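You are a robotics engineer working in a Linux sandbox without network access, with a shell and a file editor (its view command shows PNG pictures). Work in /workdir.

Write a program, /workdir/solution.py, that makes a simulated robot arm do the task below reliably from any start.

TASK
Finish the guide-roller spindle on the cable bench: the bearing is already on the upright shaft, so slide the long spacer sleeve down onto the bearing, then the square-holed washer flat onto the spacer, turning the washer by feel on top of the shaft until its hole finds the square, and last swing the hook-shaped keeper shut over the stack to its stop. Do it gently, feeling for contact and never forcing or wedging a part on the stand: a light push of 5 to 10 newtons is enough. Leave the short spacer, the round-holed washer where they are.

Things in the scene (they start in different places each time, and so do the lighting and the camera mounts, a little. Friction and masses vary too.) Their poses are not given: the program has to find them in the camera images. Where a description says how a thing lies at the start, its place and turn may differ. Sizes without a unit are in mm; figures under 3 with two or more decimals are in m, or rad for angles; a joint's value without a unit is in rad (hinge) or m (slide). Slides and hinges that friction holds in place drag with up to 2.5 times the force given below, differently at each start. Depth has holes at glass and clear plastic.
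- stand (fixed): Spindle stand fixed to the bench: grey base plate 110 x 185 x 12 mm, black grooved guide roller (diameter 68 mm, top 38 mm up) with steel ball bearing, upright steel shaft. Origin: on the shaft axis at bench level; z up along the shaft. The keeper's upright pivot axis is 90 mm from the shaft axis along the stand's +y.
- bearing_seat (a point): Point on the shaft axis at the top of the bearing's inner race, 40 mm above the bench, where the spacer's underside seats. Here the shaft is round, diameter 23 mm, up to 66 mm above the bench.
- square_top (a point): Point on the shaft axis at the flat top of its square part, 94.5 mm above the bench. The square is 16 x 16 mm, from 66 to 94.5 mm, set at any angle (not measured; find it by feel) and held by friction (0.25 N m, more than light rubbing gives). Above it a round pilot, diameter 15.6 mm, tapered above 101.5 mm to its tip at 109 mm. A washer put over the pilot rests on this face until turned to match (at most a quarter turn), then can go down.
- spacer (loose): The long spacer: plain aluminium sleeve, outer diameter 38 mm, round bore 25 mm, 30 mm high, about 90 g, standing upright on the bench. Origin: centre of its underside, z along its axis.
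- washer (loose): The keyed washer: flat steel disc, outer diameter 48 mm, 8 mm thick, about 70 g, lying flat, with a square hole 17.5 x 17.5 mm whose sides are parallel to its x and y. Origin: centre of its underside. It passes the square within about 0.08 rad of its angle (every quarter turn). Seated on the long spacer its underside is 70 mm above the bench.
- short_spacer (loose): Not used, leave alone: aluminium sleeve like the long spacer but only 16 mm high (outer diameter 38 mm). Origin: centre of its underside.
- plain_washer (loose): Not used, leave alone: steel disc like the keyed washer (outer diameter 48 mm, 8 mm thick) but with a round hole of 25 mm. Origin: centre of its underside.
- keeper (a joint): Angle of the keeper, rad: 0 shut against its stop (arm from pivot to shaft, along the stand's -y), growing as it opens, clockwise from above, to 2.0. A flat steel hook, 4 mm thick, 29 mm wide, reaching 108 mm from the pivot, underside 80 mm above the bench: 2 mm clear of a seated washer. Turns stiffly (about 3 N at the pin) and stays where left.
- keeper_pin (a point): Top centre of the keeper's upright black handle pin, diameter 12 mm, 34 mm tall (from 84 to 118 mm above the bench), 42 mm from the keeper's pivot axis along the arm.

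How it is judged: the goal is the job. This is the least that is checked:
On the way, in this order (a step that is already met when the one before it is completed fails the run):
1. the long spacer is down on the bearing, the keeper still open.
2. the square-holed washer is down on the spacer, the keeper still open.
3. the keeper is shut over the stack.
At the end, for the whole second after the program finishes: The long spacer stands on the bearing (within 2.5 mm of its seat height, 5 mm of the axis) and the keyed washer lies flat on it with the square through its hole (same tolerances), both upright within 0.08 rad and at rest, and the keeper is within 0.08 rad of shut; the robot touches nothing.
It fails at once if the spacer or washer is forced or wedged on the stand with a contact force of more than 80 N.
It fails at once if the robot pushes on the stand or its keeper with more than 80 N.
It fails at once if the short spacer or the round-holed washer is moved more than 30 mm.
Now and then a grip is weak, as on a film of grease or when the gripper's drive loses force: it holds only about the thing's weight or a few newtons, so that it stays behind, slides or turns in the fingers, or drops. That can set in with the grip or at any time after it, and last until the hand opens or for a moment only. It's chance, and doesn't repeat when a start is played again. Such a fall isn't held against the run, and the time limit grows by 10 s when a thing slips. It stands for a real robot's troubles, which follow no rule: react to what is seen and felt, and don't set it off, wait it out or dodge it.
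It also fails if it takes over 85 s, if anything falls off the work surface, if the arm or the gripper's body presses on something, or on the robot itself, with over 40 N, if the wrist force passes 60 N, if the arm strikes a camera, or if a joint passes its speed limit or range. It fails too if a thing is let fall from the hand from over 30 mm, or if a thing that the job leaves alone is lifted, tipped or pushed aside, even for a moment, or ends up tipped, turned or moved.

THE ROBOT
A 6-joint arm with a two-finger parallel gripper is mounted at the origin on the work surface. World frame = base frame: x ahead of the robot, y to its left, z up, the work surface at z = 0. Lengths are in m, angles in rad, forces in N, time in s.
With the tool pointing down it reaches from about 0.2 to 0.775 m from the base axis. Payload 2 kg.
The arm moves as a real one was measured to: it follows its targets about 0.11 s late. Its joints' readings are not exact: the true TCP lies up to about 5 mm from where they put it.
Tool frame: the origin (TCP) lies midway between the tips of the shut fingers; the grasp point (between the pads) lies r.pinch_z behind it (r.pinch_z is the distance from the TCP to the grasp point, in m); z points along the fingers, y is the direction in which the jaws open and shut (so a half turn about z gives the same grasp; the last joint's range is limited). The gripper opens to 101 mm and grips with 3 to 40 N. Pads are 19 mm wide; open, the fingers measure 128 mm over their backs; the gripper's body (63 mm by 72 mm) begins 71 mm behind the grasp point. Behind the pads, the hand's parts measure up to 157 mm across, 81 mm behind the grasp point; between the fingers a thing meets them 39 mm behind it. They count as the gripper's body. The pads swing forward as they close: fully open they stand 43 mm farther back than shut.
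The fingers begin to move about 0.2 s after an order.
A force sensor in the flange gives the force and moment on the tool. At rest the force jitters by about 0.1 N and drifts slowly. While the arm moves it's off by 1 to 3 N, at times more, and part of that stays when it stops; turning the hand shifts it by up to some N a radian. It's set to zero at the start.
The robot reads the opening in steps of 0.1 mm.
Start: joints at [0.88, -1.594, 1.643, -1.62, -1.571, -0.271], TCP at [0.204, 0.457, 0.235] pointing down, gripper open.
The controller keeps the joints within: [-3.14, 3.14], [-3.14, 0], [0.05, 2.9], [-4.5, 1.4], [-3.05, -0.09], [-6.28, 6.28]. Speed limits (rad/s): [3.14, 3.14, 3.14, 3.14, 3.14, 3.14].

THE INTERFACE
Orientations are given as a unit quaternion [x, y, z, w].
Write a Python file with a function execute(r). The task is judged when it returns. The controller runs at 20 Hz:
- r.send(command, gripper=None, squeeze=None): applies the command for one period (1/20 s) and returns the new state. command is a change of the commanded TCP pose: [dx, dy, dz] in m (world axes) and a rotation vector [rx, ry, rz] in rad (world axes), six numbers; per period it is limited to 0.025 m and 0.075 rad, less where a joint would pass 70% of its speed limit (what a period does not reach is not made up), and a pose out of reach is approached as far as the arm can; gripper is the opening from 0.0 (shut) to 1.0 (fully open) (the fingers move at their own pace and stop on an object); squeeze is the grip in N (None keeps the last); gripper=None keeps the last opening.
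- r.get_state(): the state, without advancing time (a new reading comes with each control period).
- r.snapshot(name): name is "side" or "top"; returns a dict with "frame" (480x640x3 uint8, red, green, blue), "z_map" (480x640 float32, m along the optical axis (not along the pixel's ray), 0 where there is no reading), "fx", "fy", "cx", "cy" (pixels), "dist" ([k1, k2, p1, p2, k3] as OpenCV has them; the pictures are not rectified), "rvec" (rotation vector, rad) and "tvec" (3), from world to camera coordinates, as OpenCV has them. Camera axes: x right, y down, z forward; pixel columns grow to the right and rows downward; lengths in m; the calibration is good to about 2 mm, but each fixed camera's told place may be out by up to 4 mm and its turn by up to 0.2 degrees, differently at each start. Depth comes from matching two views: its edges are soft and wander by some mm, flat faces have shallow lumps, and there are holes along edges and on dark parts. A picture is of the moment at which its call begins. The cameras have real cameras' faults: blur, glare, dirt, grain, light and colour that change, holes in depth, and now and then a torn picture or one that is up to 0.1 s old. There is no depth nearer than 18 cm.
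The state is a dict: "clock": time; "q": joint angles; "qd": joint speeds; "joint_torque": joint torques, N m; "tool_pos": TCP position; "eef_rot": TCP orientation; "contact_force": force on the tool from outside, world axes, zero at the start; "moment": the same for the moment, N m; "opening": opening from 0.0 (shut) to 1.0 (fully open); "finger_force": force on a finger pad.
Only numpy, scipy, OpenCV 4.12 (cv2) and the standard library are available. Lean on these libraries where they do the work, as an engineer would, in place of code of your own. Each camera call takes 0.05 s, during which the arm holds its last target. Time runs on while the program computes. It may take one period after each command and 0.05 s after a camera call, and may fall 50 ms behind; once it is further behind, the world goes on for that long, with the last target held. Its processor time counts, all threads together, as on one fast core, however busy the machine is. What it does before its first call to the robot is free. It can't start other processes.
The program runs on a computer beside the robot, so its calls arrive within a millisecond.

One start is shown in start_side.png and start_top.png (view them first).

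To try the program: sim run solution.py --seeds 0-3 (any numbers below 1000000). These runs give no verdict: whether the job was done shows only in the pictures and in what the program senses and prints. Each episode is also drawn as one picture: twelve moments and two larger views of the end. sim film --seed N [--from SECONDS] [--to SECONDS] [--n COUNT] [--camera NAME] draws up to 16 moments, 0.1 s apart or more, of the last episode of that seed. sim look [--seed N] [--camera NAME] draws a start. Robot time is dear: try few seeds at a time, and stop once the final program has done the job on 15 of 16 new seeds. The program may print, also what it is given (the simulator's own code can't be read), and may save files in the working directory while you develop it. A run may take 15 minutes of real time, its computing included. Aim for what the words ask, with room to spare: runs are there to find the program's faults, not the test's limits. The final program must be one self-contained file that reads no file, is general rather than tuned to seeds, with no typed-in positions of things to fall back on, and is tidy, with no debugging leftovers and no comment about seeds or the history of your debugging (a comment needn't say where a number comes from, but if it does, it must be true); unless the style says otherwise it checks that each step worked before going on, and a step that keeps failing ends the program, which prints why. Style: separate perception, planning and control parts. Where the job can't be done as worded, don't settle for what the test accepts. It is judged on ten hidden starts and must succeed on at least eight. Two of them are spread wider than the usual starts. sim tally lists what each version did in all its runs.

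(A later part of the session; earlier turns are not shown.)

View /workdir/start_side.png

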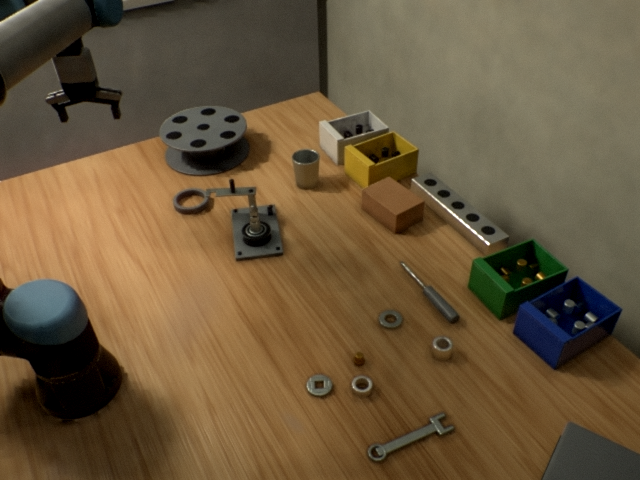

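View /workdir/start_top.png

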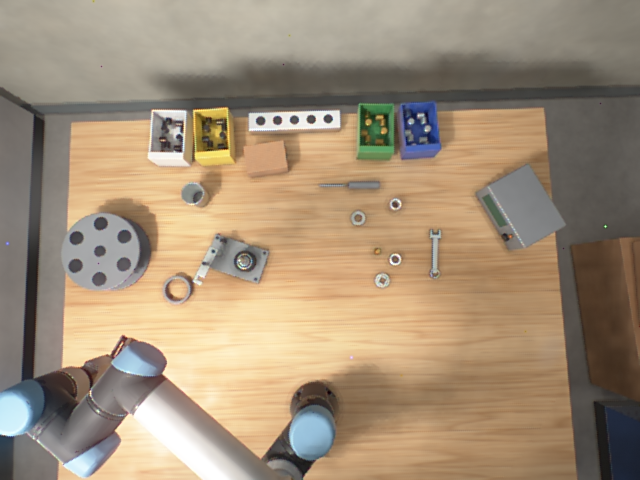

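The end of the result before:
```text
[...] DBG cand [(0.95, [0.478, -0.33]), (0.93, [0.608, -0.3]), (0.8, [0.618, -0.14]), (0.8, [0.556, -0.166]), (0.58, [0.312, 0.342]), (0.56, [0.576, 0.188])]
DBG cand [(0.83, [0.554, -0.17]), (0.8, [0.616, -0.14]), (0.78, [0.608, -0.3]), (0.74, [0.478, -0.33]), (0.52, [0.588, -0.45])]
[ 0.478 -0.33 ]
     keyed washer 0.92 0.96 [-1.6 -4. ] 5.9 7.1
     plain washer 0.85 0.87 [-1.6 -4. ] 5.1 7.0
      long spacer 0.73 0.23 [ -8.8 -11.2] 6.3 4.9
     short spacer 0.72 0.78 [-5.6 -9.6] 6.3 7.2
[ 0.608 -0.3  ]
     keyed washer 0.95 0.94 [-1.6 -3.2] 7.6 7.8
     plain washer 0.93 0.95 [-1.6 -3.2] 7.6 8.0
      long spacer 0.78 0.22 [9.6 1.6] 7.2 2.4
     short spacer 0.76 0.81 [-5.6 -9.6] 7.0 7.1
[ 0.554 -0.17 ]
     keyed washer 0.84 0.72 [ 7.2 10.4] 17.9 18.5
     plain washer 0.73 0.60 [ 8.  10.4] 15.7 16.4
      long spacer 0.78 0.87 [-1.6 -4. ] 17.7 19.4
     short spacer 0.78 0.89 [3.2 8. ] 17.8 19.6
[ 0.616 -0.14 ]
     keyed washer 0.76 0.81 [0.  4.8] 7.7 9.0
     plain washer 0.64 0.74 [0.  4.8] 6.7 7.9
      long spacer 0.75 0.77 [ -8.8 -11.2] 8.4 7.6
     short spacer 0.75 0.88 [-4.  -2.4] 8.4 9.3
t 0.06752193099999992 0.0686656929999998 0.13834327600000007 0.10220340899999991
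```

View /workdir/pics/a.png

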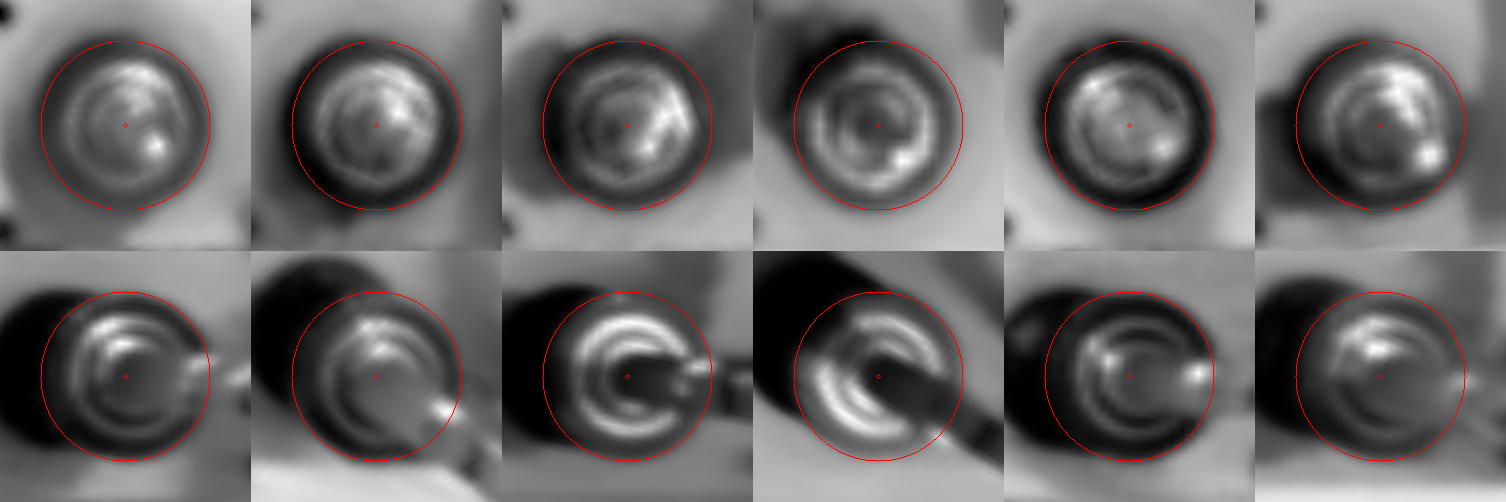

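```bash
cd /workdir; cat > dev/x1.py <<'E'
import pickle
class A:
    def __init__(s,r):
        s.r=r;s.s=r.get_state();s.p=s.s['tool_pos'].copy();R=Rotation.from_quat(s.s['eef_rot']).as_matrix();s.yaw=np.arctan2(R[1,1],R[0,1]);s.log=[];s.tag=''
    def step(s,d=(0,0,0),dy=0,**k):
        s.s=s.r.send([*d,0,0,dy],**k);s.p=s.p+d;s.yaw+=dy;s.log.append(dict(s.s,cmd=s.p.copy(),yaw=s.yaw,tag=s.tag))
    def wait(s,n,**k):
        F=[]
        for i in range(n): s.step(**k);F.append(s.s['contact_force'])
        return np.mean(F[-4:],0)
    def move(s,p,yaw=None):
        p0=s.p.copy();y0=s.yaw;yaw=y0 if yaw is None else yaw;p=np.array(p)
        L=np.linalg.norm(p-p0);n=int(max(L*1.6/0.018,abs(yaw-y0)*1.6/0.07,np.sqrt(L*5/1.0)*20,2))+1
        for i in range(1,n+1):
            u=.5-.5*np.cos(np.pi*i/n);s.step(p0+u*(p-p0)-s.p,y0+u*(yaw-y0)-s.yaw)
    def touch(s,d,v,thr,mx):
        f0=s.wait(8);d=np.array(d,float)
        for i in range(int(mx/v*20)):
            s.step(d*v/20)
            if -(s.s['contact_force']-f0)@d>thr:break
        s.wait(8)
def execute(r):
    top,side=[View([r.snapshot(n) for i in range(5)]) for n in('top','side')]
    st=find_stand(top,side);a=A(r)
    try:
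        a.tag='move';a.step(gripper=0.0,squeeze=10);a.move([0.35,0.0,0.012],0.0+np.round(a.yaw/np.pi)*np.pi)
        for w,z in((0,0.008),(0.038,0.002),(0.048,0.0),(0.066,-0.006)):
            a.tag='open%d'%(w*1000);a.wait(16,gripper=w/0.101);a.move([0.35,0,z]);a.tag='touch%d'%(w*1000)
            a.touch([0,0,-1],0.006,3,0.02);a.tag='up';a.move(a.p+[0,0,0.005])
        a.tag='move';a.move([0.35,0,0.14]);a.step(gripper=0.45);a.move([*st.axis,0.14]);a.move([*st.axis,0.085]);a.wait(8)
        a.tag='pinch';a.wait(25,gripper=0,squeeze=5);a.tag='open';a.wait(15,gripper=0.35)
        for k in range(2):
            j=at_height(heading(a.yaw),0);c=a.p.copy()
            for sg in(1,-1):
                a.tag='side%d%d'%(k,sg);a.touch(sg*j,0.008,3,0.02);a.tag='back';a.move(c)
            if k==0: a.tag='turn';a.wait(8,gripper=0.5);a.move(c,a.yaw+np.pi/2);a.wait(12,gripper=0.35)
        a.wait(10,gripper=0.38/1.01)
        a.tag='palm';a.touch([0,0,-1],0.008,3,0.042);a.tag='up';a.move([*st.axis,0.14])
    finally: pickle.dump(a.log,open('/workdir/data/log.pkl','wb'))
E
cat dev/p0_head.py dev/p1_perc.py dev/x1.py > dev/run.py; sim run dev/run.py --seeds 1
cat > dev/pl.py <<'E'
import pickle,sys,numpy as np
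np.set_printoptions(suppress=True,linewidth=220,formatter={'float':lambda x:'%7.2f'%x})
L=pickle.load(open(sys.argv[1],'rb'));t0,t1=float(sys.argv[2]),float(sys.argv[3]);k=int(sys.argv[4]) if len(sys.argv)>4 else 1
for s in [s for s in L if t0<=s['clock']<=t1][::k]:
    print('%5.2f %-8s'%(s['clock'],s['tag'][:8]),s['cmd']*1000,(s['tool_pos']-s['cmd'])*1000,'%.2f'%s['yaw'],s['contact_force'],' '.join('%4d'%(m*1000) for m in s['moment']),'%.1f %.1f'%(s['opening']*101,s['finger_force']))
E
python3 dev/pl.py data/log.pkl 0 99 4
```

```text
seed 1: ran (43.36 s, 0.06 s of it while the program computed)
  peaks (forces smoothed over 0.04 s; joint_speed as a share of its limit): {'wrist_N': 32.17, 'joint_speed': 0.43}
  printed:
    DBG stand 0.0056 [0.426 0.232] [0.4257 0.2297 0.3579] [0.4281 0.2217 0.3728]
seed 1 drawn, picture: /workdir/pics/film_7_1.png
1 run
 0.61 move     [ 203.78  456.58  235.00] [   0.00    0.01   -0.00] -0.42 [  -0.01    0.09   -0.33]  -13    1   -3 101.0 0.0
 0.81 move     [ 206.37  448.47  231.04] [  -1.73    5.48    2.64] -0.41 [  -0.39    1.10    0.38]   87   30   10 98.5 0.0
 1.01 move     [ 213.98  424.71  219.43] [  -4.13   13.23    6.45] -0.39 [  -0.84    0.22    0.80]   73   34    9 78.9 0.0
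 1.21 move     [ 226.06  387.00  201.01] [  -6.21   20.06    9.85] -0.36 [   0.35    1.44   -0.72]   64   16    9 47.5 0.0
 1.41 move     [ 241.75  338.00  177.08] [  -7.79   25.45   12.55] -0.31 [   1.43    1.62   -0.36]   47   12    3 19.6 0.0
 1.61 move     [ 259.94  281.21  149.35] [  -8.78   29.05   14.35] -0.26 [  -0.46    4.49   -1.40]   44   10  -12 0.0 0.0
 1.81 move     [ 279.33  220.66  119.77] [  -9.17   30.61   15.08] -0.20 [  -0.08    3.07    1.40]   12    0    6 -0.0 0.0
 2.01 move     [ 298.55  160.65   90.46] [  -8.94   30.04   14.71] -0.15 [   1.41    1.68   -0.75]    8   -6   -6 -0.0 0.0
 2.21 move     [ 316.23  105.45   63.50] [  -8.11   27.35   13.31] -0.10 [   3.04    3.90   -0.53]    5  -22  -15 -0.0 0.0
 2.41 move     [ 331.11   58.98   40.81] [  -6.79   22.67   11.02] -0.05 [   1.49    1.89    0.67]  -12  -17   -9 -0.0 0.0
 2.61 move     [ 342.14   24.54   23.98] [  -4.99   16.34    7.94] -0.02 [   1.45    2.50    1.16]  -36  -24   -9 -0.0 0.0
 2.81 move     [ 348.53    4.57   14.23] [  -2.80    8.86    4.28] -0.00 [   1.96    1.98    1.03]  -33  -29  -10 -0.0 0.0
 3.01 open0    [ 350.00    0.00   12.00] [  -0.49    1.24    0.53] 0.00 [   1.21    2.46    0.18]  -19  -26   -7 -0.0 0.0
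 3.21 open0    [ 350.00    0.00   12.00] [  -0.03    0.03   -0.01] 0.00 [   2.19    3.07    0.00]   28   -8  -19 -0.0 0.0
 3.41 open0    [ 350.00    0.00   12.00] [  -0.01    0.00   -0.01] 0.00 [   1.95    3.03    0.52]   39  -14  -17 -0.0 0.0
 3.61 open0    [ 350.00    0.00   12.00] [  -0.01    0.01   -0.01] 0.00 [   1.74    3.27    0.45]   44    0  -16 -0.0 0.0
 3.81 open0    [ 350.00    0.00   11.00] [   0.00    0.00    0.96] 0.00 [   1.54    3.25    0.36]   36   -2  -12 -0.0 0.0
 4.01 touch0   [ 350.00    0.00    8.00] [  -0.06    0.02    0.50] 0.00 [   1.21    3.00   -0.18]   36   -8   -2 -0.0 0.0
 4.21 touch0   [ 350.00    0.00    8.00] [  -0.02    0.01   -0.01] 0.00 [   1.62    2.84   -0.23]   18  -10   -2 -0.0 0.0
 4.41 touch0   [ 350.00    0.00    7.40] [   0.02   -0.01    0.48] 0.00 [   1.31    2.88    0.22]   28    0   -5 -0.0 0.0
 4.61 touch0   [ 350.00    0.00    6.20] [  -0.00    0.00    0.60] 0.00 [   1.56    2.44    0.08]   42  -15  -13 -0.0 0.0
 4.81 touch0   [ 350.00    0.00    5.00] [   0.01    0.00    0.60] 0.00 [   1.78    2.81    0.53]   33   -3  -16 -0.0 0.0
 5.01 touch0   [ 350.00    0.00    3.80] [   0.01    0.02    0.61] 0.00 [   1.62    2.15    0.59]   38    0  -24 -0.0 0.0
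 5.21 touch0   [ 350.00    0.00    2.60] [   0.01   -0.00    0.60] 0.00 [   2.24    2.75    1.18]   56   -7  -28 -0.0 0.0
 5.41 touch0   [ 350.00    0.00    1.40] [   0.00   -0.00    0.60] 0.00 [   1.78    2.38    1.02]   52  -27  -21 -0.0 0.0
 5.61 touch0   [ 350.00    0.00    0.20] [   0.00    0.00    0.60] 0.00 [   1.42    2.68    0.81]   42   -5  -14 -0.0 0.0
 5.81 touch0   [ 350.00    0.00   -1.00] [  -0.01    0.01    0.59] 0.00 [   1.32    1.95    0.74]   34  -21  -24 -0.0 0.0
 6.01 touch0   [ 350.00    0.00   -2.20] [  -0.01    0.00    0.60] 0.00 [   0.84    2.47    0.63]   42  -11   13 -0.0 0.0
 6.21 touch0   [ 350.00    0.00   -2.80] [   0.28   -0.05    0.60] 0.00 [  -8.73    6.63   27.57] 1427 3349  -30 0.1 13.5
 6.41 touch0   [ 350.00    0.00   -2.80] [   0.32   -0.06    0.60] 0.00 [  -9.74    6.67   28.36] 1486 3579   -9 0.1 14.0
 6.61 up       [ 350.00    0.00   -0.30] [   0.16    0.01   -1.75] 0.00 [  -1.66    3.63    5.01]  378  949   -1 0.1 2.5
 6.81 open38   [ 350.00    0.00    2.20] [   0.09   -0.01   -0.42] 0.00 [   2.34    2.89   -0.04]   28  -10  -26 -0.0 0.0
 7.01 open38   [ 350.00    0.00    2.20] [   0.02    0.00    0.00] 0.00 [   2.49    2.64    0.02]   34   -6  -24 11.4 0.0
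 7.21 open38   [ 350.00    0.00    2.20] [  -0.00    0.01   -0.01] 0.00 [   2.44    2.60    0.12]   27    0  -24 36.8 0.0
 7.41 open38   [ 350.00    0.00    2.20] [   0.01    0.00    0.01] 0.00 [   2.52    2.63    0.09]   23   -4  -19 38.0 0.0
 7.61 open38   [ 350.00    0.00    2.05] [  -0.00   -0.00    0.13] 0.00 [   2.42    2.89   -0.01]   25   -6  -15 38.0 0.0
 7.81 touch38  [ 350.00    0.00    2.00] [  -0.02    0.01   -0.00] 0.00 [   2.89    2.75    0.14]   38  -11  -29 38.0 0.0
 8.01 touch38  [ 350.00    0.00    2.00] [  -0.00    0.00   -0.00] 0.00 [   2.70    2.66    0.29]   33   -9  -39 38.0 0.0
 8.21 touch38  [ 350.00    0.00    1.10] [   0.01   -0.00    0.55] 0.00 [   2.62    2.97    0.10]   20  -22  -23 38.0 0.0
 8.41 touch38  [ 350.00    0.00   -0.10] [   0.00    0.01    0.60] 0.00 [   2.09    2.62    0.47]   33   -8  -14 38.0 0.0
 8.61 touch38  [ 350.00    0.00   -1.30] [   0.00   -0.00    0.60] 0.00 [   1.64    2.83    0.45]   33    0  -14 38.0 0.0
 8.81 touch38  [ 350.00    0.00   -2.50] [   0.01    0.00    0.61] 0.00 [   1.81    2.85    0.60]   44   -6  -18 38.0 0.0
 9.01 touch38  [ 350.00    0.00   -3.70] [   0.01   -0.01    0.61] 0.00 [   1.49    2.53    0.05]   22   -9  -12 38.0 0.0
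 9.21 touch38  [ 350.00    0.00   -4.90] [   0.00    0.01    0.60] 0.00 [   1.82    2.07    1.07]   49  -22  -26 38.0 0.0
 9.41 touch38  [ 350.00    0.00   -6.10] [  -0.00    0.01    0.60] 0.00 [   1.63    2.86    0.37]   35   -6  -19 38.0 0.0
 9.61 touch38  [ 350.00    0.00   -7.30] [   0.06   -0.01    0.68] 0.00 [  -1.25    4.47   12.69]  626 1276  -45 38.1 5.9
 9.81 touch38  [ 350.00    0.00   -7.30] [   0.29   -0.06    0.55] 0.00 [  -6.80    6.82   27.81] 1448 3468 -105 38.4 13.4
10.01 touch38  [ 350.00    0.00   -7.30] [   0.30   -0.07    0.56] 0.00 [  -6.94    6.87   27.68] 1446 3491 -104 38.4 13.4
10.21 up       [ 350.00    0.00   -2.30] [  -0.03    0.02   -2.34] 0.00 [   2.61    1.95    0.32]   13    1  -34 38.0 0.0
10.41 open48   [ 350.00    0.00   -2.30] [   0.03   -0.00   -0.06] 0.00 [   2.07    2.33    0.12]   24   -3  -24 38.0 0.0
10.61 open48   [ 350.00    0.00   -2.30] [   0.00    0.01    0.00] 0.00 [   2.25    2.61    0.07]   40  -11  -29 48.0 0.0
10.81 open48   [ 350.00    0.00   -2.30] [   0.00    0.00   -0.00] 0.00 [   2.08    2.39    0.05]   24    0  -28 48.0 0.0
11.01 open48   [ 350.00    0.00   -2.30] [  -0.01    0.02   -0.01] 0.00 [   2.14    2.42   -0.02]   29   -6  -19 48.0 0.0
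11.21 touch48  [ 350.00    0.00    0.00] [  -0.01    0.01   -0.75] 0.00 [   1.90    1.85    0.41]   13  -17  -18 48.0 0.0
11.41 touch48  [ 350.00    0.00    0.00] [   0.02    0.01   -0.02] 0.00 [   2.13    1.70   -0.53]   20   -5  -18 48.0 0.0
11.61 touch48  [ 350.00    0.00   -0.30] [   0.00   -0.01    0.29] 0.00 [   1.82    1.67   -0.20]   23    2  -22 48.0 0.0
11.81 touch48  [ 350.00    0.00   -1.50] [   0.01   -0.00    0.60] 0.00 [   1.61    1.73   -0.68]   15    3  -21 48.0 0.0
12.01 touch48  [ 350.00    0.00   -2.70] [   0.01    0.01    0.61] 0.00 [   2.40    1.21   -0.13]   21   -9  -28 48.0 0.0
12.21 touch48  [ 350.00    0.00   -3.90] [  -0.01    0.01    0.59] 0.00 [   2.14    2.10    0.32]   23  -19  -29 48.0 0.0
12.41 touch48  [ 350.00    0.00   -5.10] [   0.00   -0.01    0.60] 0.00 [   1.60    1.83    0.88]   35   -7  -21 48.0 0.0
12.61 touch48  [ 350.00    0.00   -6.30] [  -0.01    0.01    0.59] 0.00 [   1.61    2.83    1.39]   39  -18   -6 48.0 0.0
12.81 touch48  [ 350.00    0.00   -7.50] [  -0.00    0.00    0.60] 0.00 [   1.19    2.90    0.83]   34  -14    0 48.0 0.0
13.01 touch48  [ 350.00    0.00   -8.70] [   0.00    0.00    0.61] 0.00 [   1.82    1.70    0.98]   34   -7  -27 48.0 0.0
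13.21 touch48  [ 350.00    0.00   -9.90] [   0.12   -0.03    0.76] 0.00 [  -2.83    4.48   16.99]  813 1837  -68 48.1 7.9
13.41 touch48  [ 350.00    0.00   -9.90] [   0.32   -0.06    0.61] 0.00 [  -7.79    7.01   31.04] 1631 3949 -156 48.3 15.2
13.61 touch48  [ 350.00    0.00   -9.90] [   0.31   -0.06    0.61] 0.00 [  -7.53    7.24   31.18] 1629 3973 -144 48.3 15.2
13.81 up       [ 350.00    0.00   -4.90] [  -0.04    0.02   -2.33] 0.00 [   2.77    2.15   -0.34]   24   -7  -28 48.0 0.0
14.01 open66   [ 350.00    0.00   -4.90] [   0.04   -0.01   -0.05] 0.00 [   1.77    2.76   -0.73]   21   -4   -8 48.0 0.0
14.21 open66   [ 350.00    0.00   -4.90] [  -0.00    0.01   -0.01] 0.00 [   1.62    2.96   -0.43]   17    2  -17 66.0 0.0
14.41 open66   [ 350.00    0.00   -4.90] [  -0.00    0.01   -0.00] 0.00 [   1.54    3.00   -0.71]   23   -9  -17 66.0 0.0
14.61 open66   [ 350.00    0.00   -4.90] [   0.01    0.00    0.00] 0.00 [   1.38    2.94   -0.39]   22   -8  -16 66.0 0.0
14.81 touch66  [ 350.00    0.00   -6.00] [   0.01    0.01    0.35] 0.00 [   1.89    2.54   -0.60]   31   -5  -14 66.0 0.0
15.01 touch66  [ 350.00    0.00   -6.00] [  -0.00   -0.00    0.00] 0.00 [   1.61    2.79   -0.19]   26    0   -6 66.0 0.0
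15.21 touch66  [ 350.00    0.00   -6.30] [  -0.00   -0.00    0.29] 0.00 [   1.45    2.75   -0.22]   23   -2  -21 66.0 0.0
15.41 touch66  [ 350.00    0.00   -7.50] [   0.01    0.00    0.60] 0.00 [   1.95    2.65   -0.07]   31  -11    4 66.0 0.0
15.61 touch66  [ 350.00    0.00   -8.70] [  -0.00    0.01    0.60] 0.00 [   1.68    2.23   -0.40]   26   -2  -17 66.0 0.0
15.81 touch66  [ 350.00    0.00   -9.90] [   0.01   -0.01    0.60] 0.00 [   1.62    2.79   -0.42]   26   -7   -8 66.0 0.0
16.01 touch66  [ 350.00    0.00  -11.10] [  -0.01    0.00    0.59] 0.00 [   0.93    1.98    0.30]   32    1   -7 66.0 0.0
16.21 touch66  [ 350.00    0.00  -12.30] [  -0.02    0.01    0.58] 0.00 [   1.00    1.89    0.39]   28    5  -10 66.0 0.0
16.41 touch66  [ 350.00    0.00  -13.50] [   0.01   -0.01    0.61] 0.00 [   1.34    1.93    0.65]   26   -8  -16 66.0 0.0
16.61 touch66  [ 350.00    0.00  -14.70] [   0.01   -0.01    0.61] 0.00 [   1.45    2.45    0.63]   39   -2  -11 66.0 0.0
16.81 touch66  [ 350.00    0.00  -15.90] [  -0.00    0.01    0.59] 0.00 [   1.04    2.34    1.13]   39   23   -8 66.0 0.3
17.01 touch66  [ 350.00    0.00  -16.20] [   0.26   -0.05    0.55] 0.00 [  -7.15    6.72   28.82] 1504 3703 -163 66.4 14.1
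17.21 touch66  [ 350.00    0.00  -16.20] [   0.27   -0.07    0.54] 0.00 [  -7.47    7.05   29.24] 1520 3805 -161 66.4 14.3
17.41 up       [ 350.00    0.00  -11.93] [  -0.02    0.02   -2.88] 0.00 [   1.21    2.06   -0.34]   33   -6  -11 66.0 0.0
17.61 move     [ 350.00    0.00   -1.07] [  -0.16    0.06   -8.05] 0.00 [   1.03    2.69   -0.98]   22   -1  -20 66.0 0.0
17.81 move     [ 350.00    0.00   38.54] [  -0.08    0.03  -22.02] 0.00 [   1.77    2.09   -1.30]   17   -4  -24 66.0 0.0
18.01 move     [ 350.00    0.00   90.26] [   0.39   -0.15  -26.08] 0.00 [   1.42    2.86   -0.95]   20   -3  -10 66.0 0.0
18.21 move     [ 350.00    0.00  129.87] [   0.47   -0.19  -17.92] 0.00 [   1.86    2.55    0.48]   23   -3  -13 66.0 0.0
18.41 move     [ 350.00    0.00  140.00] [   0.35   -0.14   -2.52] 0.00 [   2.55    1.91    0.52]   22  -17   -9 66.0 0.0
18.61 move     [ 356.11   17.91  140.00] [  -3.99  -12.02   -0.04] 0.00 [   1.80    2.01   -0.01] -117   41  -19 61.0 0.0
18.81 move     [ 372.48   65.97  140.00] [  -8.62  -26.34    0.09] 0.00 [   1.28    1.47    0.42]  -73   37  -15 45.5 0.0
19.01 move     [ 393.94  128.91  140.00] [ -10.45  -32.51    0.23] 0.00 [   0.79    1.65   -0.58]   -6   12  -19 45.5 0.0
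19.21 move     [ 413.65  186.75  140.00] [  -9.11  -28.25    0.23] 0.00 [   1.23    1.60   -0.04]   78  -25  -11 45.5 0.0
19.41 move     [ 425.37  221.13  140.00] [  -4.92  -14.94    0.04] 0.00 [   1.97    1.82   -0.19]  162  -50  -20 45.5 0.0
19.61 move     [ 426.92  225.70  135.63] [  -0.33   -1.02    3.80] 0.00 [   1.53    2.57    0.83]   98  -33  -16 45.5 0.0
19.81 move     [ 426.92  225.70  108.59] [   0.24    0.06   14.74] 0.00 [   2.79    1.07    0.64]   25    0   -3 45.5 0.0
20.01 move     [ 426.92  225.70   86.11] [  -0.06    0.00    9.21] 0.00 [   1.71    2.05   -0.73]   16   -2  -22 45.5 0.0
20.21 move     [ 426.92  225.70   85.00] [  -0.11   -0.03    0.27] 0.00 [   1.76    2.57    0.49]   23  -18  -14 45.5 0.0
20.41 move     [ 426.92  225.70   85.00] [  -0.01   -0.01   -0.01] 0.00 [   1.88    2.35   -0.01]   14    0  -13 45.5 0.0
20.61 pinch    [ 426.92  225.70   85.00] [   0.00    0.01    0.00] 0.00 [   1.70    2.33   -0.08]   14  -12   -5 45.5 0.0
20.81 pinch    [ 426.92  225.70   85.00] [  -0.01    0.01   -0.01] 0.00 [   1.79    2.10    0.10]   26  -20  -15 27.8 0.0
21.01 pinch    [ 426.92  225.70   85.00] [  -0.57    0.05   -0.03] 0.00 [  -5.57    1.61    6.86] -230 2479   49 17.1 3.7
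21.21 pinch    [ 426.92  225.70   85.00] [  -0.60    0.06   -0.03] 0.00 [  -5.40    1.40    7.14] -248 2484   50 17.1 3.7
21.41 pinch    [ 426.92  225.70   85.00] [  -0.59    0.05   -0.02] 0.00 [  -5.35    1.50    6.72] -237 2476   50 17.1 3.7
21.61 pinch    [ 426.92  225.70   85.00] [  -0.60    0.06   -0.03] 0.00 [  -5.60    1.33    7.21] -251 2480   57 17.1 3.7
21.81 open     [ 426.92  225.70   85.00] [  -0.59    0.04   -0.03] 0.00 [  -5.39    1.12    7.07] -241 2478   60 17.1 3.7
22.01 open     [ 426.92  225.70   85.00] [   0.00    0.02    0.05] 0.00 [   1.75    2.05   -0.47]    0    0  -13 28.4 0.0
22.21 open     [ 426.92  225.70   85.00] [   0.00    0.00   -0.00] 0.00 [   1.70    2.07   -0.47]   11    4   -8 35.3 0.0
22.41 open     [ 426.92  225.70   85.00] [   0.00   -0.00   -0.01] 0.00 [   1.51    2.16   -0.45]   10   -2  -17 35.3 0.0
22.61 side01   [ 426.92  225.70   85.00] [   0.01    0.00    0.01] 0.00 [   1.70    2.06   -0.25]   22   -9  -23 35.3 0.0
22.81 side01   [ 426.92  225.70   85.00] [   0.01    0.01    0.00] 0.00 [   1.79    2.19   -0.35]   19   -8   -8 35.3 0.0
23.01 side01   [ 428.12  225.70   85.00] [  -0.73   -0.02    0.00] 0.00 [   1.38    2.42    0.17]   23    0   -7 35.3 0.0
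23.21 side01   [ 429.72  225.70   85.00] [  -0.81    0.02    0.00] 0.00 [   2.06    2.80    0.16]   30  -14  -22 35.3 0.0
23.41 side01   [ 431.32  225.70   85.00] [  -0.81    0.01   -0.01] 0.00 [   1.78    2.23    0.26]   32  -10  -18 35.3 0.0
23.61 side01   [ 432.92  225.70   85.00] [  -0.81    0.00   -0.01] 0.00 [   1.81    2.81    0.10]   14  -14  -14 35.3 0.0
23.81 side01   [ 434.52  225.70   85.00] [  -0.81   -0.00   -0.01] 0.00 [   2.01    1.95    0.04]   20    3  -12 35.3 0.0
24.01 side01   [ 436.12  225.70   85.00] [  -0.92   -0.00   -0.05] 0.00 [  -0.19    2.79    0.57]   12  669    4 35.3 1.0
24.21 side01   [ 436.52  225.70   85.00] [  -0.83    0.04   -0.21] 0.00 [  -6.49    1.57    4.67] -196 2645   62 35.5 3.9
24.41 side01   [ 436.52  225.70   85.00] [  -0.82    0.04   -0.22] 0.00 [  -6.65    1.60    4.61] -216 2697   71 35.5 4.0
24.61 back     [ 430.24  225.70   85.00] [   4.29    0.04   -0.13] 0.00 [   2.69    2.56    0.09]   26  -87  -18 35.3 0.0
24.81 side0-1  [ 426.92  225.70   85.00] [   0.67    0.03    0.05] 0.00 [   2.25    2.47    0.14]   15   37  -17 35.3 0.0
25.01 side0-1  [ 426.92  225.70   85.00] [   0.01    0.02    0.01] 0.00 [   2.79    1.93    0.13]   20   -3  -30 35.3 0.0
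25.21 side0-1  [ 426.12  225.70   85.00] [   0.63   -0.00   -0.01] 0.00 [   2.51    2.24    0.60]   35  -16  -38 35.3 0.0
25.41 side0-1  [ 424.52  225.70   85.00] [   0.81    0.01    0.00] 0.00 [   2.27    2.19   -0.05]   23   -9  -28 35.3 0.0
25.61 side0-1  [ 422.92  225.70   85.00] [   0.81    0.01   -0.01] 0.00 [   2.63    2.59    0.11]   17   -8  -26 35.3 0.0
25.81 side0-1  [ 421.32  225.70   85.00] [   0.81    0.00   -0.01] 0.00 [   2.43    2.96    0.09]   20    1  -26 35.3 0.0
26.01 side0-1  [ 419.72  225.70   85.00] [   0.83   -0.00    0.01] 0.00 [   2.84    2.40    0.05]   22   -8  -27 35.3 0.0
26.21 side0-1  [ 418.12  225.70   85.00] [   0.80   -0.01   -0.01] 0.00 [   2.76    2.90   -0.52]   13   -7  -29 35.3 0.0
26.41 side0-1  [ 416.52  225.70   85.00] [   0.81    0.00   -0.00] 0.00 [   2.21    1.87   -0.60]   10  -11  -19 35.3 0.0
26.61 side0-1  [ 414.92  225.70   85.00] [   1.16   -0.01    0.12] 0.00 [   7.22    2.49   -3.22]  123 -1552   -8 35.3 2.4
26.81 side0-1  [ 414.92  225.70   85.00] [   0.83   -0.01    0.18] 0.00 [  11.64    2.69   -5.42]  329 -2857    6 35.5 4.5
27.01 side0-1  [ 414.92  225.70   85.00] [   0.83   -0.04    0.17] 0.00 [  11.46    2.98   -5.46]  340 -2876   11 35.5 4.5
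27.21 back     [ 425.78  225.70   85.00] [  -6.11    0.01   -0.00] 0.00 [   2.06    2.07   -0.28]   11   19  -19 35.3 0.0
27.41 turn     [ 426.92  225.70   85.00] [  -0.29   -0.01   -0.02] 0.00 [   1.50    3.11   -0.16]   23  -34   -3 35.3 0.0
27.61 turn     [ 426.92  225.70   85.00] [  -0.00    0.01   -0.00] 0.00 [   1.55    2.62   -0.21]   12    2   -2 50.4 0.0
27.81 turn     [ 426.92  225.70   85.00] [  -0.00   -0.00   -0.00] 0.03 [   1.10    2.87    0.33]   17  -15  -11 50.5 0.0
28.01 turn     [ 426.92  225.70   85.00] [   0.01    0.00   -0.01] 0.14 [   2.63    2.09    0.92]   23  -17  -30 50.5 0.0
28.21 turn     [ 426.92  225.70   85.00] [  -0.01    0.00   -0.01] 0.33 [   2.38    4.43   -0.52]    7   -2  -32 50.5 0.0
28.41 turn     [ 426.92  225.70   85.00] [   0.01   -0.00    0.00] 0.58 [   1.65    4.17   -0.93]   28    0  -40 50.5 0.0
28.61 turn     [ 426.92  225.70   85.00] [  -0.01    0.01    0.01] 0.85 [   2.53    6.05    0.09]   43  -11  -84 50.5 0.0
28.81 turn     [ 426.92  225.70   85.00] [   0.00   -0.00   -0.00] 1.12 [   2.71    8.40    0.18]   56  -16 -104 50.5 0.0
29.01 turn     [ 426.92  225.70   85.00] [   0.01   -0.01    0.00] 1.34 [   1.93   10.11    0.72]   61    9 -154 50.5 0.0
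29.21 turn     [ 426.92  225.70   85.00] [   0.00    0.00    0.00] 1.50 [  -0.74   10.39   -0.84]   52    8 -139 50.5 0.0
29.41 turn     [ 426.92  225.70   85.00] [   0.00    0.00    0.01] 1.57 [  -0.38   11.10   -0.45]   53   -6 -166 50.5 0.0
29.61 turn     [ 426.92  225.70   85.00] [  -0.00    0.00   -0.00] 1.57 [  -0.15   10.72    0.63]   61   21 -163 50.5 0.0
29.81 turn     [ 426.92  225.70   85.00] [  -0.01   -0.00   -0.02] 1.57 [  -0.61   10.59    0.43]   65   13 -162 35.5 0.0
30.01 turn     [ 426.92  225.70   85.00] [  -0.00    0.01   -0.01] 1.57 [  -0.44   10.74    0.64]   69    5 -163 35.3 0.0
30.21 side11   [ 426.92  225.70   85.00] [   0.00   -0.00    0.01] 1.57 [  -0.46   10.65    0.24]   68   14 -169 35.3 0.0
30.41 side11   [ 426.92  225.70   85.00] [  -0.00    0.00   -0.01] 1.57 [  -0.51   10.64    0.55]   63   18 -169 35.3 0.0
30.61 side11   [ 426.92  226.90   85.00] [  -0.00   -0.73   -0.00] 1.57 [  -0.43   10.80    0.56]   60    8 -163 35.3 0.0
30.81 side11   [ 426.92  228.50   85.00] [   0.00   -0.81    0.00] 1.57 [  -0.57   10.22    0.64]   60    6 -165 35.3 0.0
31.01 side11   [ 426.92  230.10   85.00] [   0.00   -0.79    0.00] 1.57 [  -0.25   10.08   -0.07]   65    4 -165 35.3 0.0
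31.21 side11   [ 426.92  231.70   85.00] [  -0.01   -0.80   -0.02] 1.57 [  -0.75   10.67   -0.11]   61    8 -162 35.3 0.0
31.41 side11   [ 426.92  233.30   85.00] [   0.01   -0.79    0.01] 1.57 [  -0.40    9.54    0.44]   73   10 -153 35.3 0.0
31.61 side11   [ 426.92  234.90   85.00] [  -0.00   -0.80   -0.01] 1.57 [  -1.35    9.84    0.44]   60   30 -160 35.3 0.0
31.81 side11   [ 426.92  236.50   85.00] [   0.01   -0.79    0.00] 1.57 [  -1.60   10.34   -0.37]   61   18 -156 35.3 0.0
32.01 side11   [ 426.92  238.10   85.00] [  -0.00   -0.81   -0.00] 1.57 [  -0.82   10.55    0.06]   62   15 -175 35.3 0.0
32.21 side11   [ 426.92  239.30   85.00] [   0.01   -0.84   -0.05] 1.57 [  -1.44    5.58    0.57] -1467   96 -139 35.5 2.3
32.41 side11   [ 426.92  239.30   85.00] [   0.04   -0.72   -0.06] 1.57 [  -1.52    4.34    1.03] -1910  182 -136 35.5 3.0
32.61 back     [ 426.92  238.39   85.00] [   0.06    0.12   -0.06] 1.57 [  -1.47    4.48    1.11] -1825  178 -134 35.5 2.9
32.81 back     [ 426.92  226.62   85.00] [  -0.05    5.71   -0.07] 1.57 [   0.14   11.63   -0.38]   58   -6 -170 35.3 0.0
33.01 side1-1  [ 426.92  225.70   85.00] [   0.03    0.24    0.02] 1.57 [  -1.10   10.78    0.64]   33   16 -171 35.3 0.0
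33.21 side1-1  [ 426.92  225.70   85.00] [   0.01    0.00    0.01] 1.57 [  -0.93   10.78    0.46]   77   13 -165 35.3 0.0
33.41 side1-1  [ 426.92  224.50   85.00] [   0.00    0.75    0.00] 1.57 [  -0.99   10.40    0.01]   59   11 -161 35.3 0.0
33.61 side1-1  [ 426.92  222.90   85.00] [  -0.01    0.80   -0.01] 1.57 [  -1.69   10.87    0.22]   64    5 -171 35.3 0.0
33.81 side1-1  [ 426.92  221.30   85.00] [   0.00    0.81   -0.00] 1.57 [  -0.52   11.11   -0.36]   71    0 -187 35.3 0.0
34.01 side1-1  [ 426.92  219.70   85.00] [  -0.00    0.80   -0.01] 1.57 [  -0.19   10.14   -0.37]   79    6 -168 35.3 0.0
34.21 side1-1  [ 426.92  218.10   85.00] [  -0.01    1.15    0.03] 1.57 [  -0.22   14.76   -0.40] 1376  -96 -154 35.3 2.0
34.41 side1-1  [ 426.92  218.10   85.00] [  -0.04    0.86    0.03] 1.57 [   0.13   17.89   -1.18] 2405 -288 -128 35.5 3.6
34.61 side1-1  [ 426.92  218.10   85.00] [  -0.04    0.86    0.02] 1.57 [   0.40   17.64   -1.07] 2411 -290 -126 35.5 3.6
34.81 back     [ 426.92  225.70   85.00] [   0.01   -3.54    0.00] 1.57 [  -0.33   10.53    0.03]   80    2 -159 35.3 0.0
35.01 back     [ 426.92  225.70   85.00] [  -0.01   -0.08   -0.01] 1.57 [  -0.58    9.76    0.60]   76   22 -155 35.3 0.0
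35.21 back     [ 426.92  225.70   85.00] [  -0.01    0.02   -0.01] 1.57 [  -0.69   10.20    0.43]   59   21 -156 38.0 0.0
35.41 palm     [ 426.92  225.70   85.00] [  -0.01    0.02    0.01] 1.57 [  -0.35   10.15    0.66]   62   14 -154 38.0 0.0
35.61 palm     [ 426.92  225.70   85.00] [   0.01   -0.00   -0.00] 1.57 [  -0.50   10.24    0.51]   69   24 -166 38.0 0.0
35.81 palm     [ 426.92  225.70   84.20] [   0.02   -0.00    0.63] 1.57 [  -0.43   10.41    0.95]   74   15 -167 38.0 0.0
36.01 palm     [ 426.92  225.70   82.60] [   0.01    0.00    0.82] 1.57 [  -1.22   10.34    0.58]   57   16 -167 38.0 0.0
36.21 palm     [ 426.92  225.70   81.00] [   0.00    0.01    0.81] 1.57 [  -0.78   10.40    0.25]   63   25 -151 38.0 0.0
36.41 palm     [ 426.92  225.70   79.40] [   0.00    0.00    0.81] 1.57 [  -0.42   10.20    0.56]   76   21 -151 38.0 0.0
36.61 palm     [ 426.92  225.70   77.80] [   0.00    0.00    0.80] 1.57 [  -0.69   10.30    0.18]   67    5 -157 38.0 0.0
36.81 palm     [ 426.92  225.70   76.20] [  -0.02    0.00    0.78] 1.57 [  -0.53   10.08    0.09]   64   11 -156 38.0 0.0
37.01 palm     [ 426.92  225.70   74.60] [  -0.01    0.01    0.79] 1.57 [  -0.60    9.70    1.16]   66   13 -158 38.0 0.0
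37.21 palm     [ 426.92  225.70   73.00] [   0.02   -0.00    0.81] 1.57 [  -0.06   10.29    0.13]   64    5 -158 38.0 0.0
37.41 palm     [ 426.92  225.70   71.40] [   0.00   -0.00    0.81] 1.57 [  -0.08   11.15    0.22]   66   -4 -171 38.0 0.0
37.61 palm     [ 426.92  225.70   69.80] [   0.01    0.01    0.81] 1.57 [  -0.23   10.81    0.29]   67   15 -167 38.0 0.0
37.81 palm     [ 426.92  225.70   68.20] [   0.01    0.00    0.81] 1.57 [  -0.32   10.73    0.53]   71    8 -164 38.0 0.0
38.01 palm     [ 426.92  225.70   66.60] [   0.00    0.00    0.81] 1.57 [  -0.33   10.90    0.02]   75    6 -172 38.0 0.0
38.21 palm     [ 426.92  225.70   65.00] [  -0.00    0.01    0.80] 1.57 [   0.12   10.58    0.17]   66    2 -174 38.0 0.0
38.41 palm     [ 426.92  225.70   63.40] [   0.01    0.01    0.81] 1.57 [   0.41    9.80    0.21]   59    8 -151 38.0 0.0
38.61 palm     [ 426.92  225.70   61.80] [   0.00    0.00    0.80] 1.57 [   0.02   10.58    0.24]   60    9 -162 38.0 0.0
38.81 palm     [ 426.92  225.70   60.20] [   0.01    0.01    0.81] 1.57 [   0.14   10.68    0.94]   72   18 -176 38.0 0.0
39.01 palm     [ 426.92  225.70   58.60] [  -0.01   -0.01    0.79] 1.57 [  -0.44   10.71    0.79]   66   22 -154 38.0 0.0
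39.21 palm     [ 426.92  225.70   57.00] [  -0.01    0.01    0.79] 1.57 [  -0.50   11.11    0.72]   58   16 -166 38.0 0.0
39.41 palm     [ 426.92  225.70   55.40] [   0.01    0.01    0.81] 1.57 [  -0.77   10.61    0.53]   66   19 -165 38.0 0.0
39.61 palm     [ 426.92  225.70   53.80] [   0.02    0.01    0.82] 1.57 [  -0.00   10.93    0.70]   67   32 -173 38.0 0.0
39.81 palm     [ 426.92  225.70   52.20] [   0.01    0.00    0.81] 1.57 [  -0.50   11.29    0.32]   54    2 -171 38.0 0.0
40.01 palm     [ 426.92  225.70   50.60] [   0.00   -0.00    0.80] 1.57 [  -1.03   10.51   -0.20]   64   10 -164 38.0 0.0
40.21 palm     [ 426.92  225.70   49.00] [   0.02   -0.01    0.81] 1.57 [  -1.25   10.94    0.90]   68   14 -162 38.0 0.0
40.41 palm     [ 426.92  225.70   47.40] [   0.00    0.01    0.80] 1.57 [  -0.95   10.85    0.81]   68   28 -173 38.0 0.0
40.61 palm     [ 426.92  225.70   45.80] [  -0.00    0.01    0.80] 1.57 [  -0.20   10.64    0.66]   46   15 -169 38.0 0.0
40.81 palm     [ 426.92  225.70   44.20] [  -0.01    0.00    0.80] 1.57 [  -0.34   11.03    0.29]   71   18 -185 38.0 0.0
41.01 palm     [ 426.92  225.70   43.00] [   0.00   -0.00    0.41] 1.57 [   0.28   11.00    0.39]   73   11 -167 38.0 0.0
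41.21 palm     [ 426.92  225.70   43.00] [  -0.00    0.01    0.00] 1.57 [  -0.04   10.48    0.56]   58   12 -172 38.0 0.0
41.41 up       [ 426.92  225.70   44.22] [  -0.02   -0.01   -1.20] 1.57 [  -0.06   10.64    0.47]   60   21 -172 38.0 0.0
41.61 up       [ 426.92  225.70   70.46] [  -0.25   -0.06  -15.85] 1.57 [  -0.21   10.33   -1.14]   52    8 -166 38.0 0.0
41.81 up       [ 426.92  225.70  112.54] [   0.14    0.03  -21.17] 1.57 [  -1.41   10.07   -0.14]   58    9 -156 38.0 0.0
42.01 up       [ 426.92  225.70  138.78] [   0.36    0.09  -10.52] 1.57 [  -0.53   11.29    0.88]   70    2 -179 38.0 0.0
```

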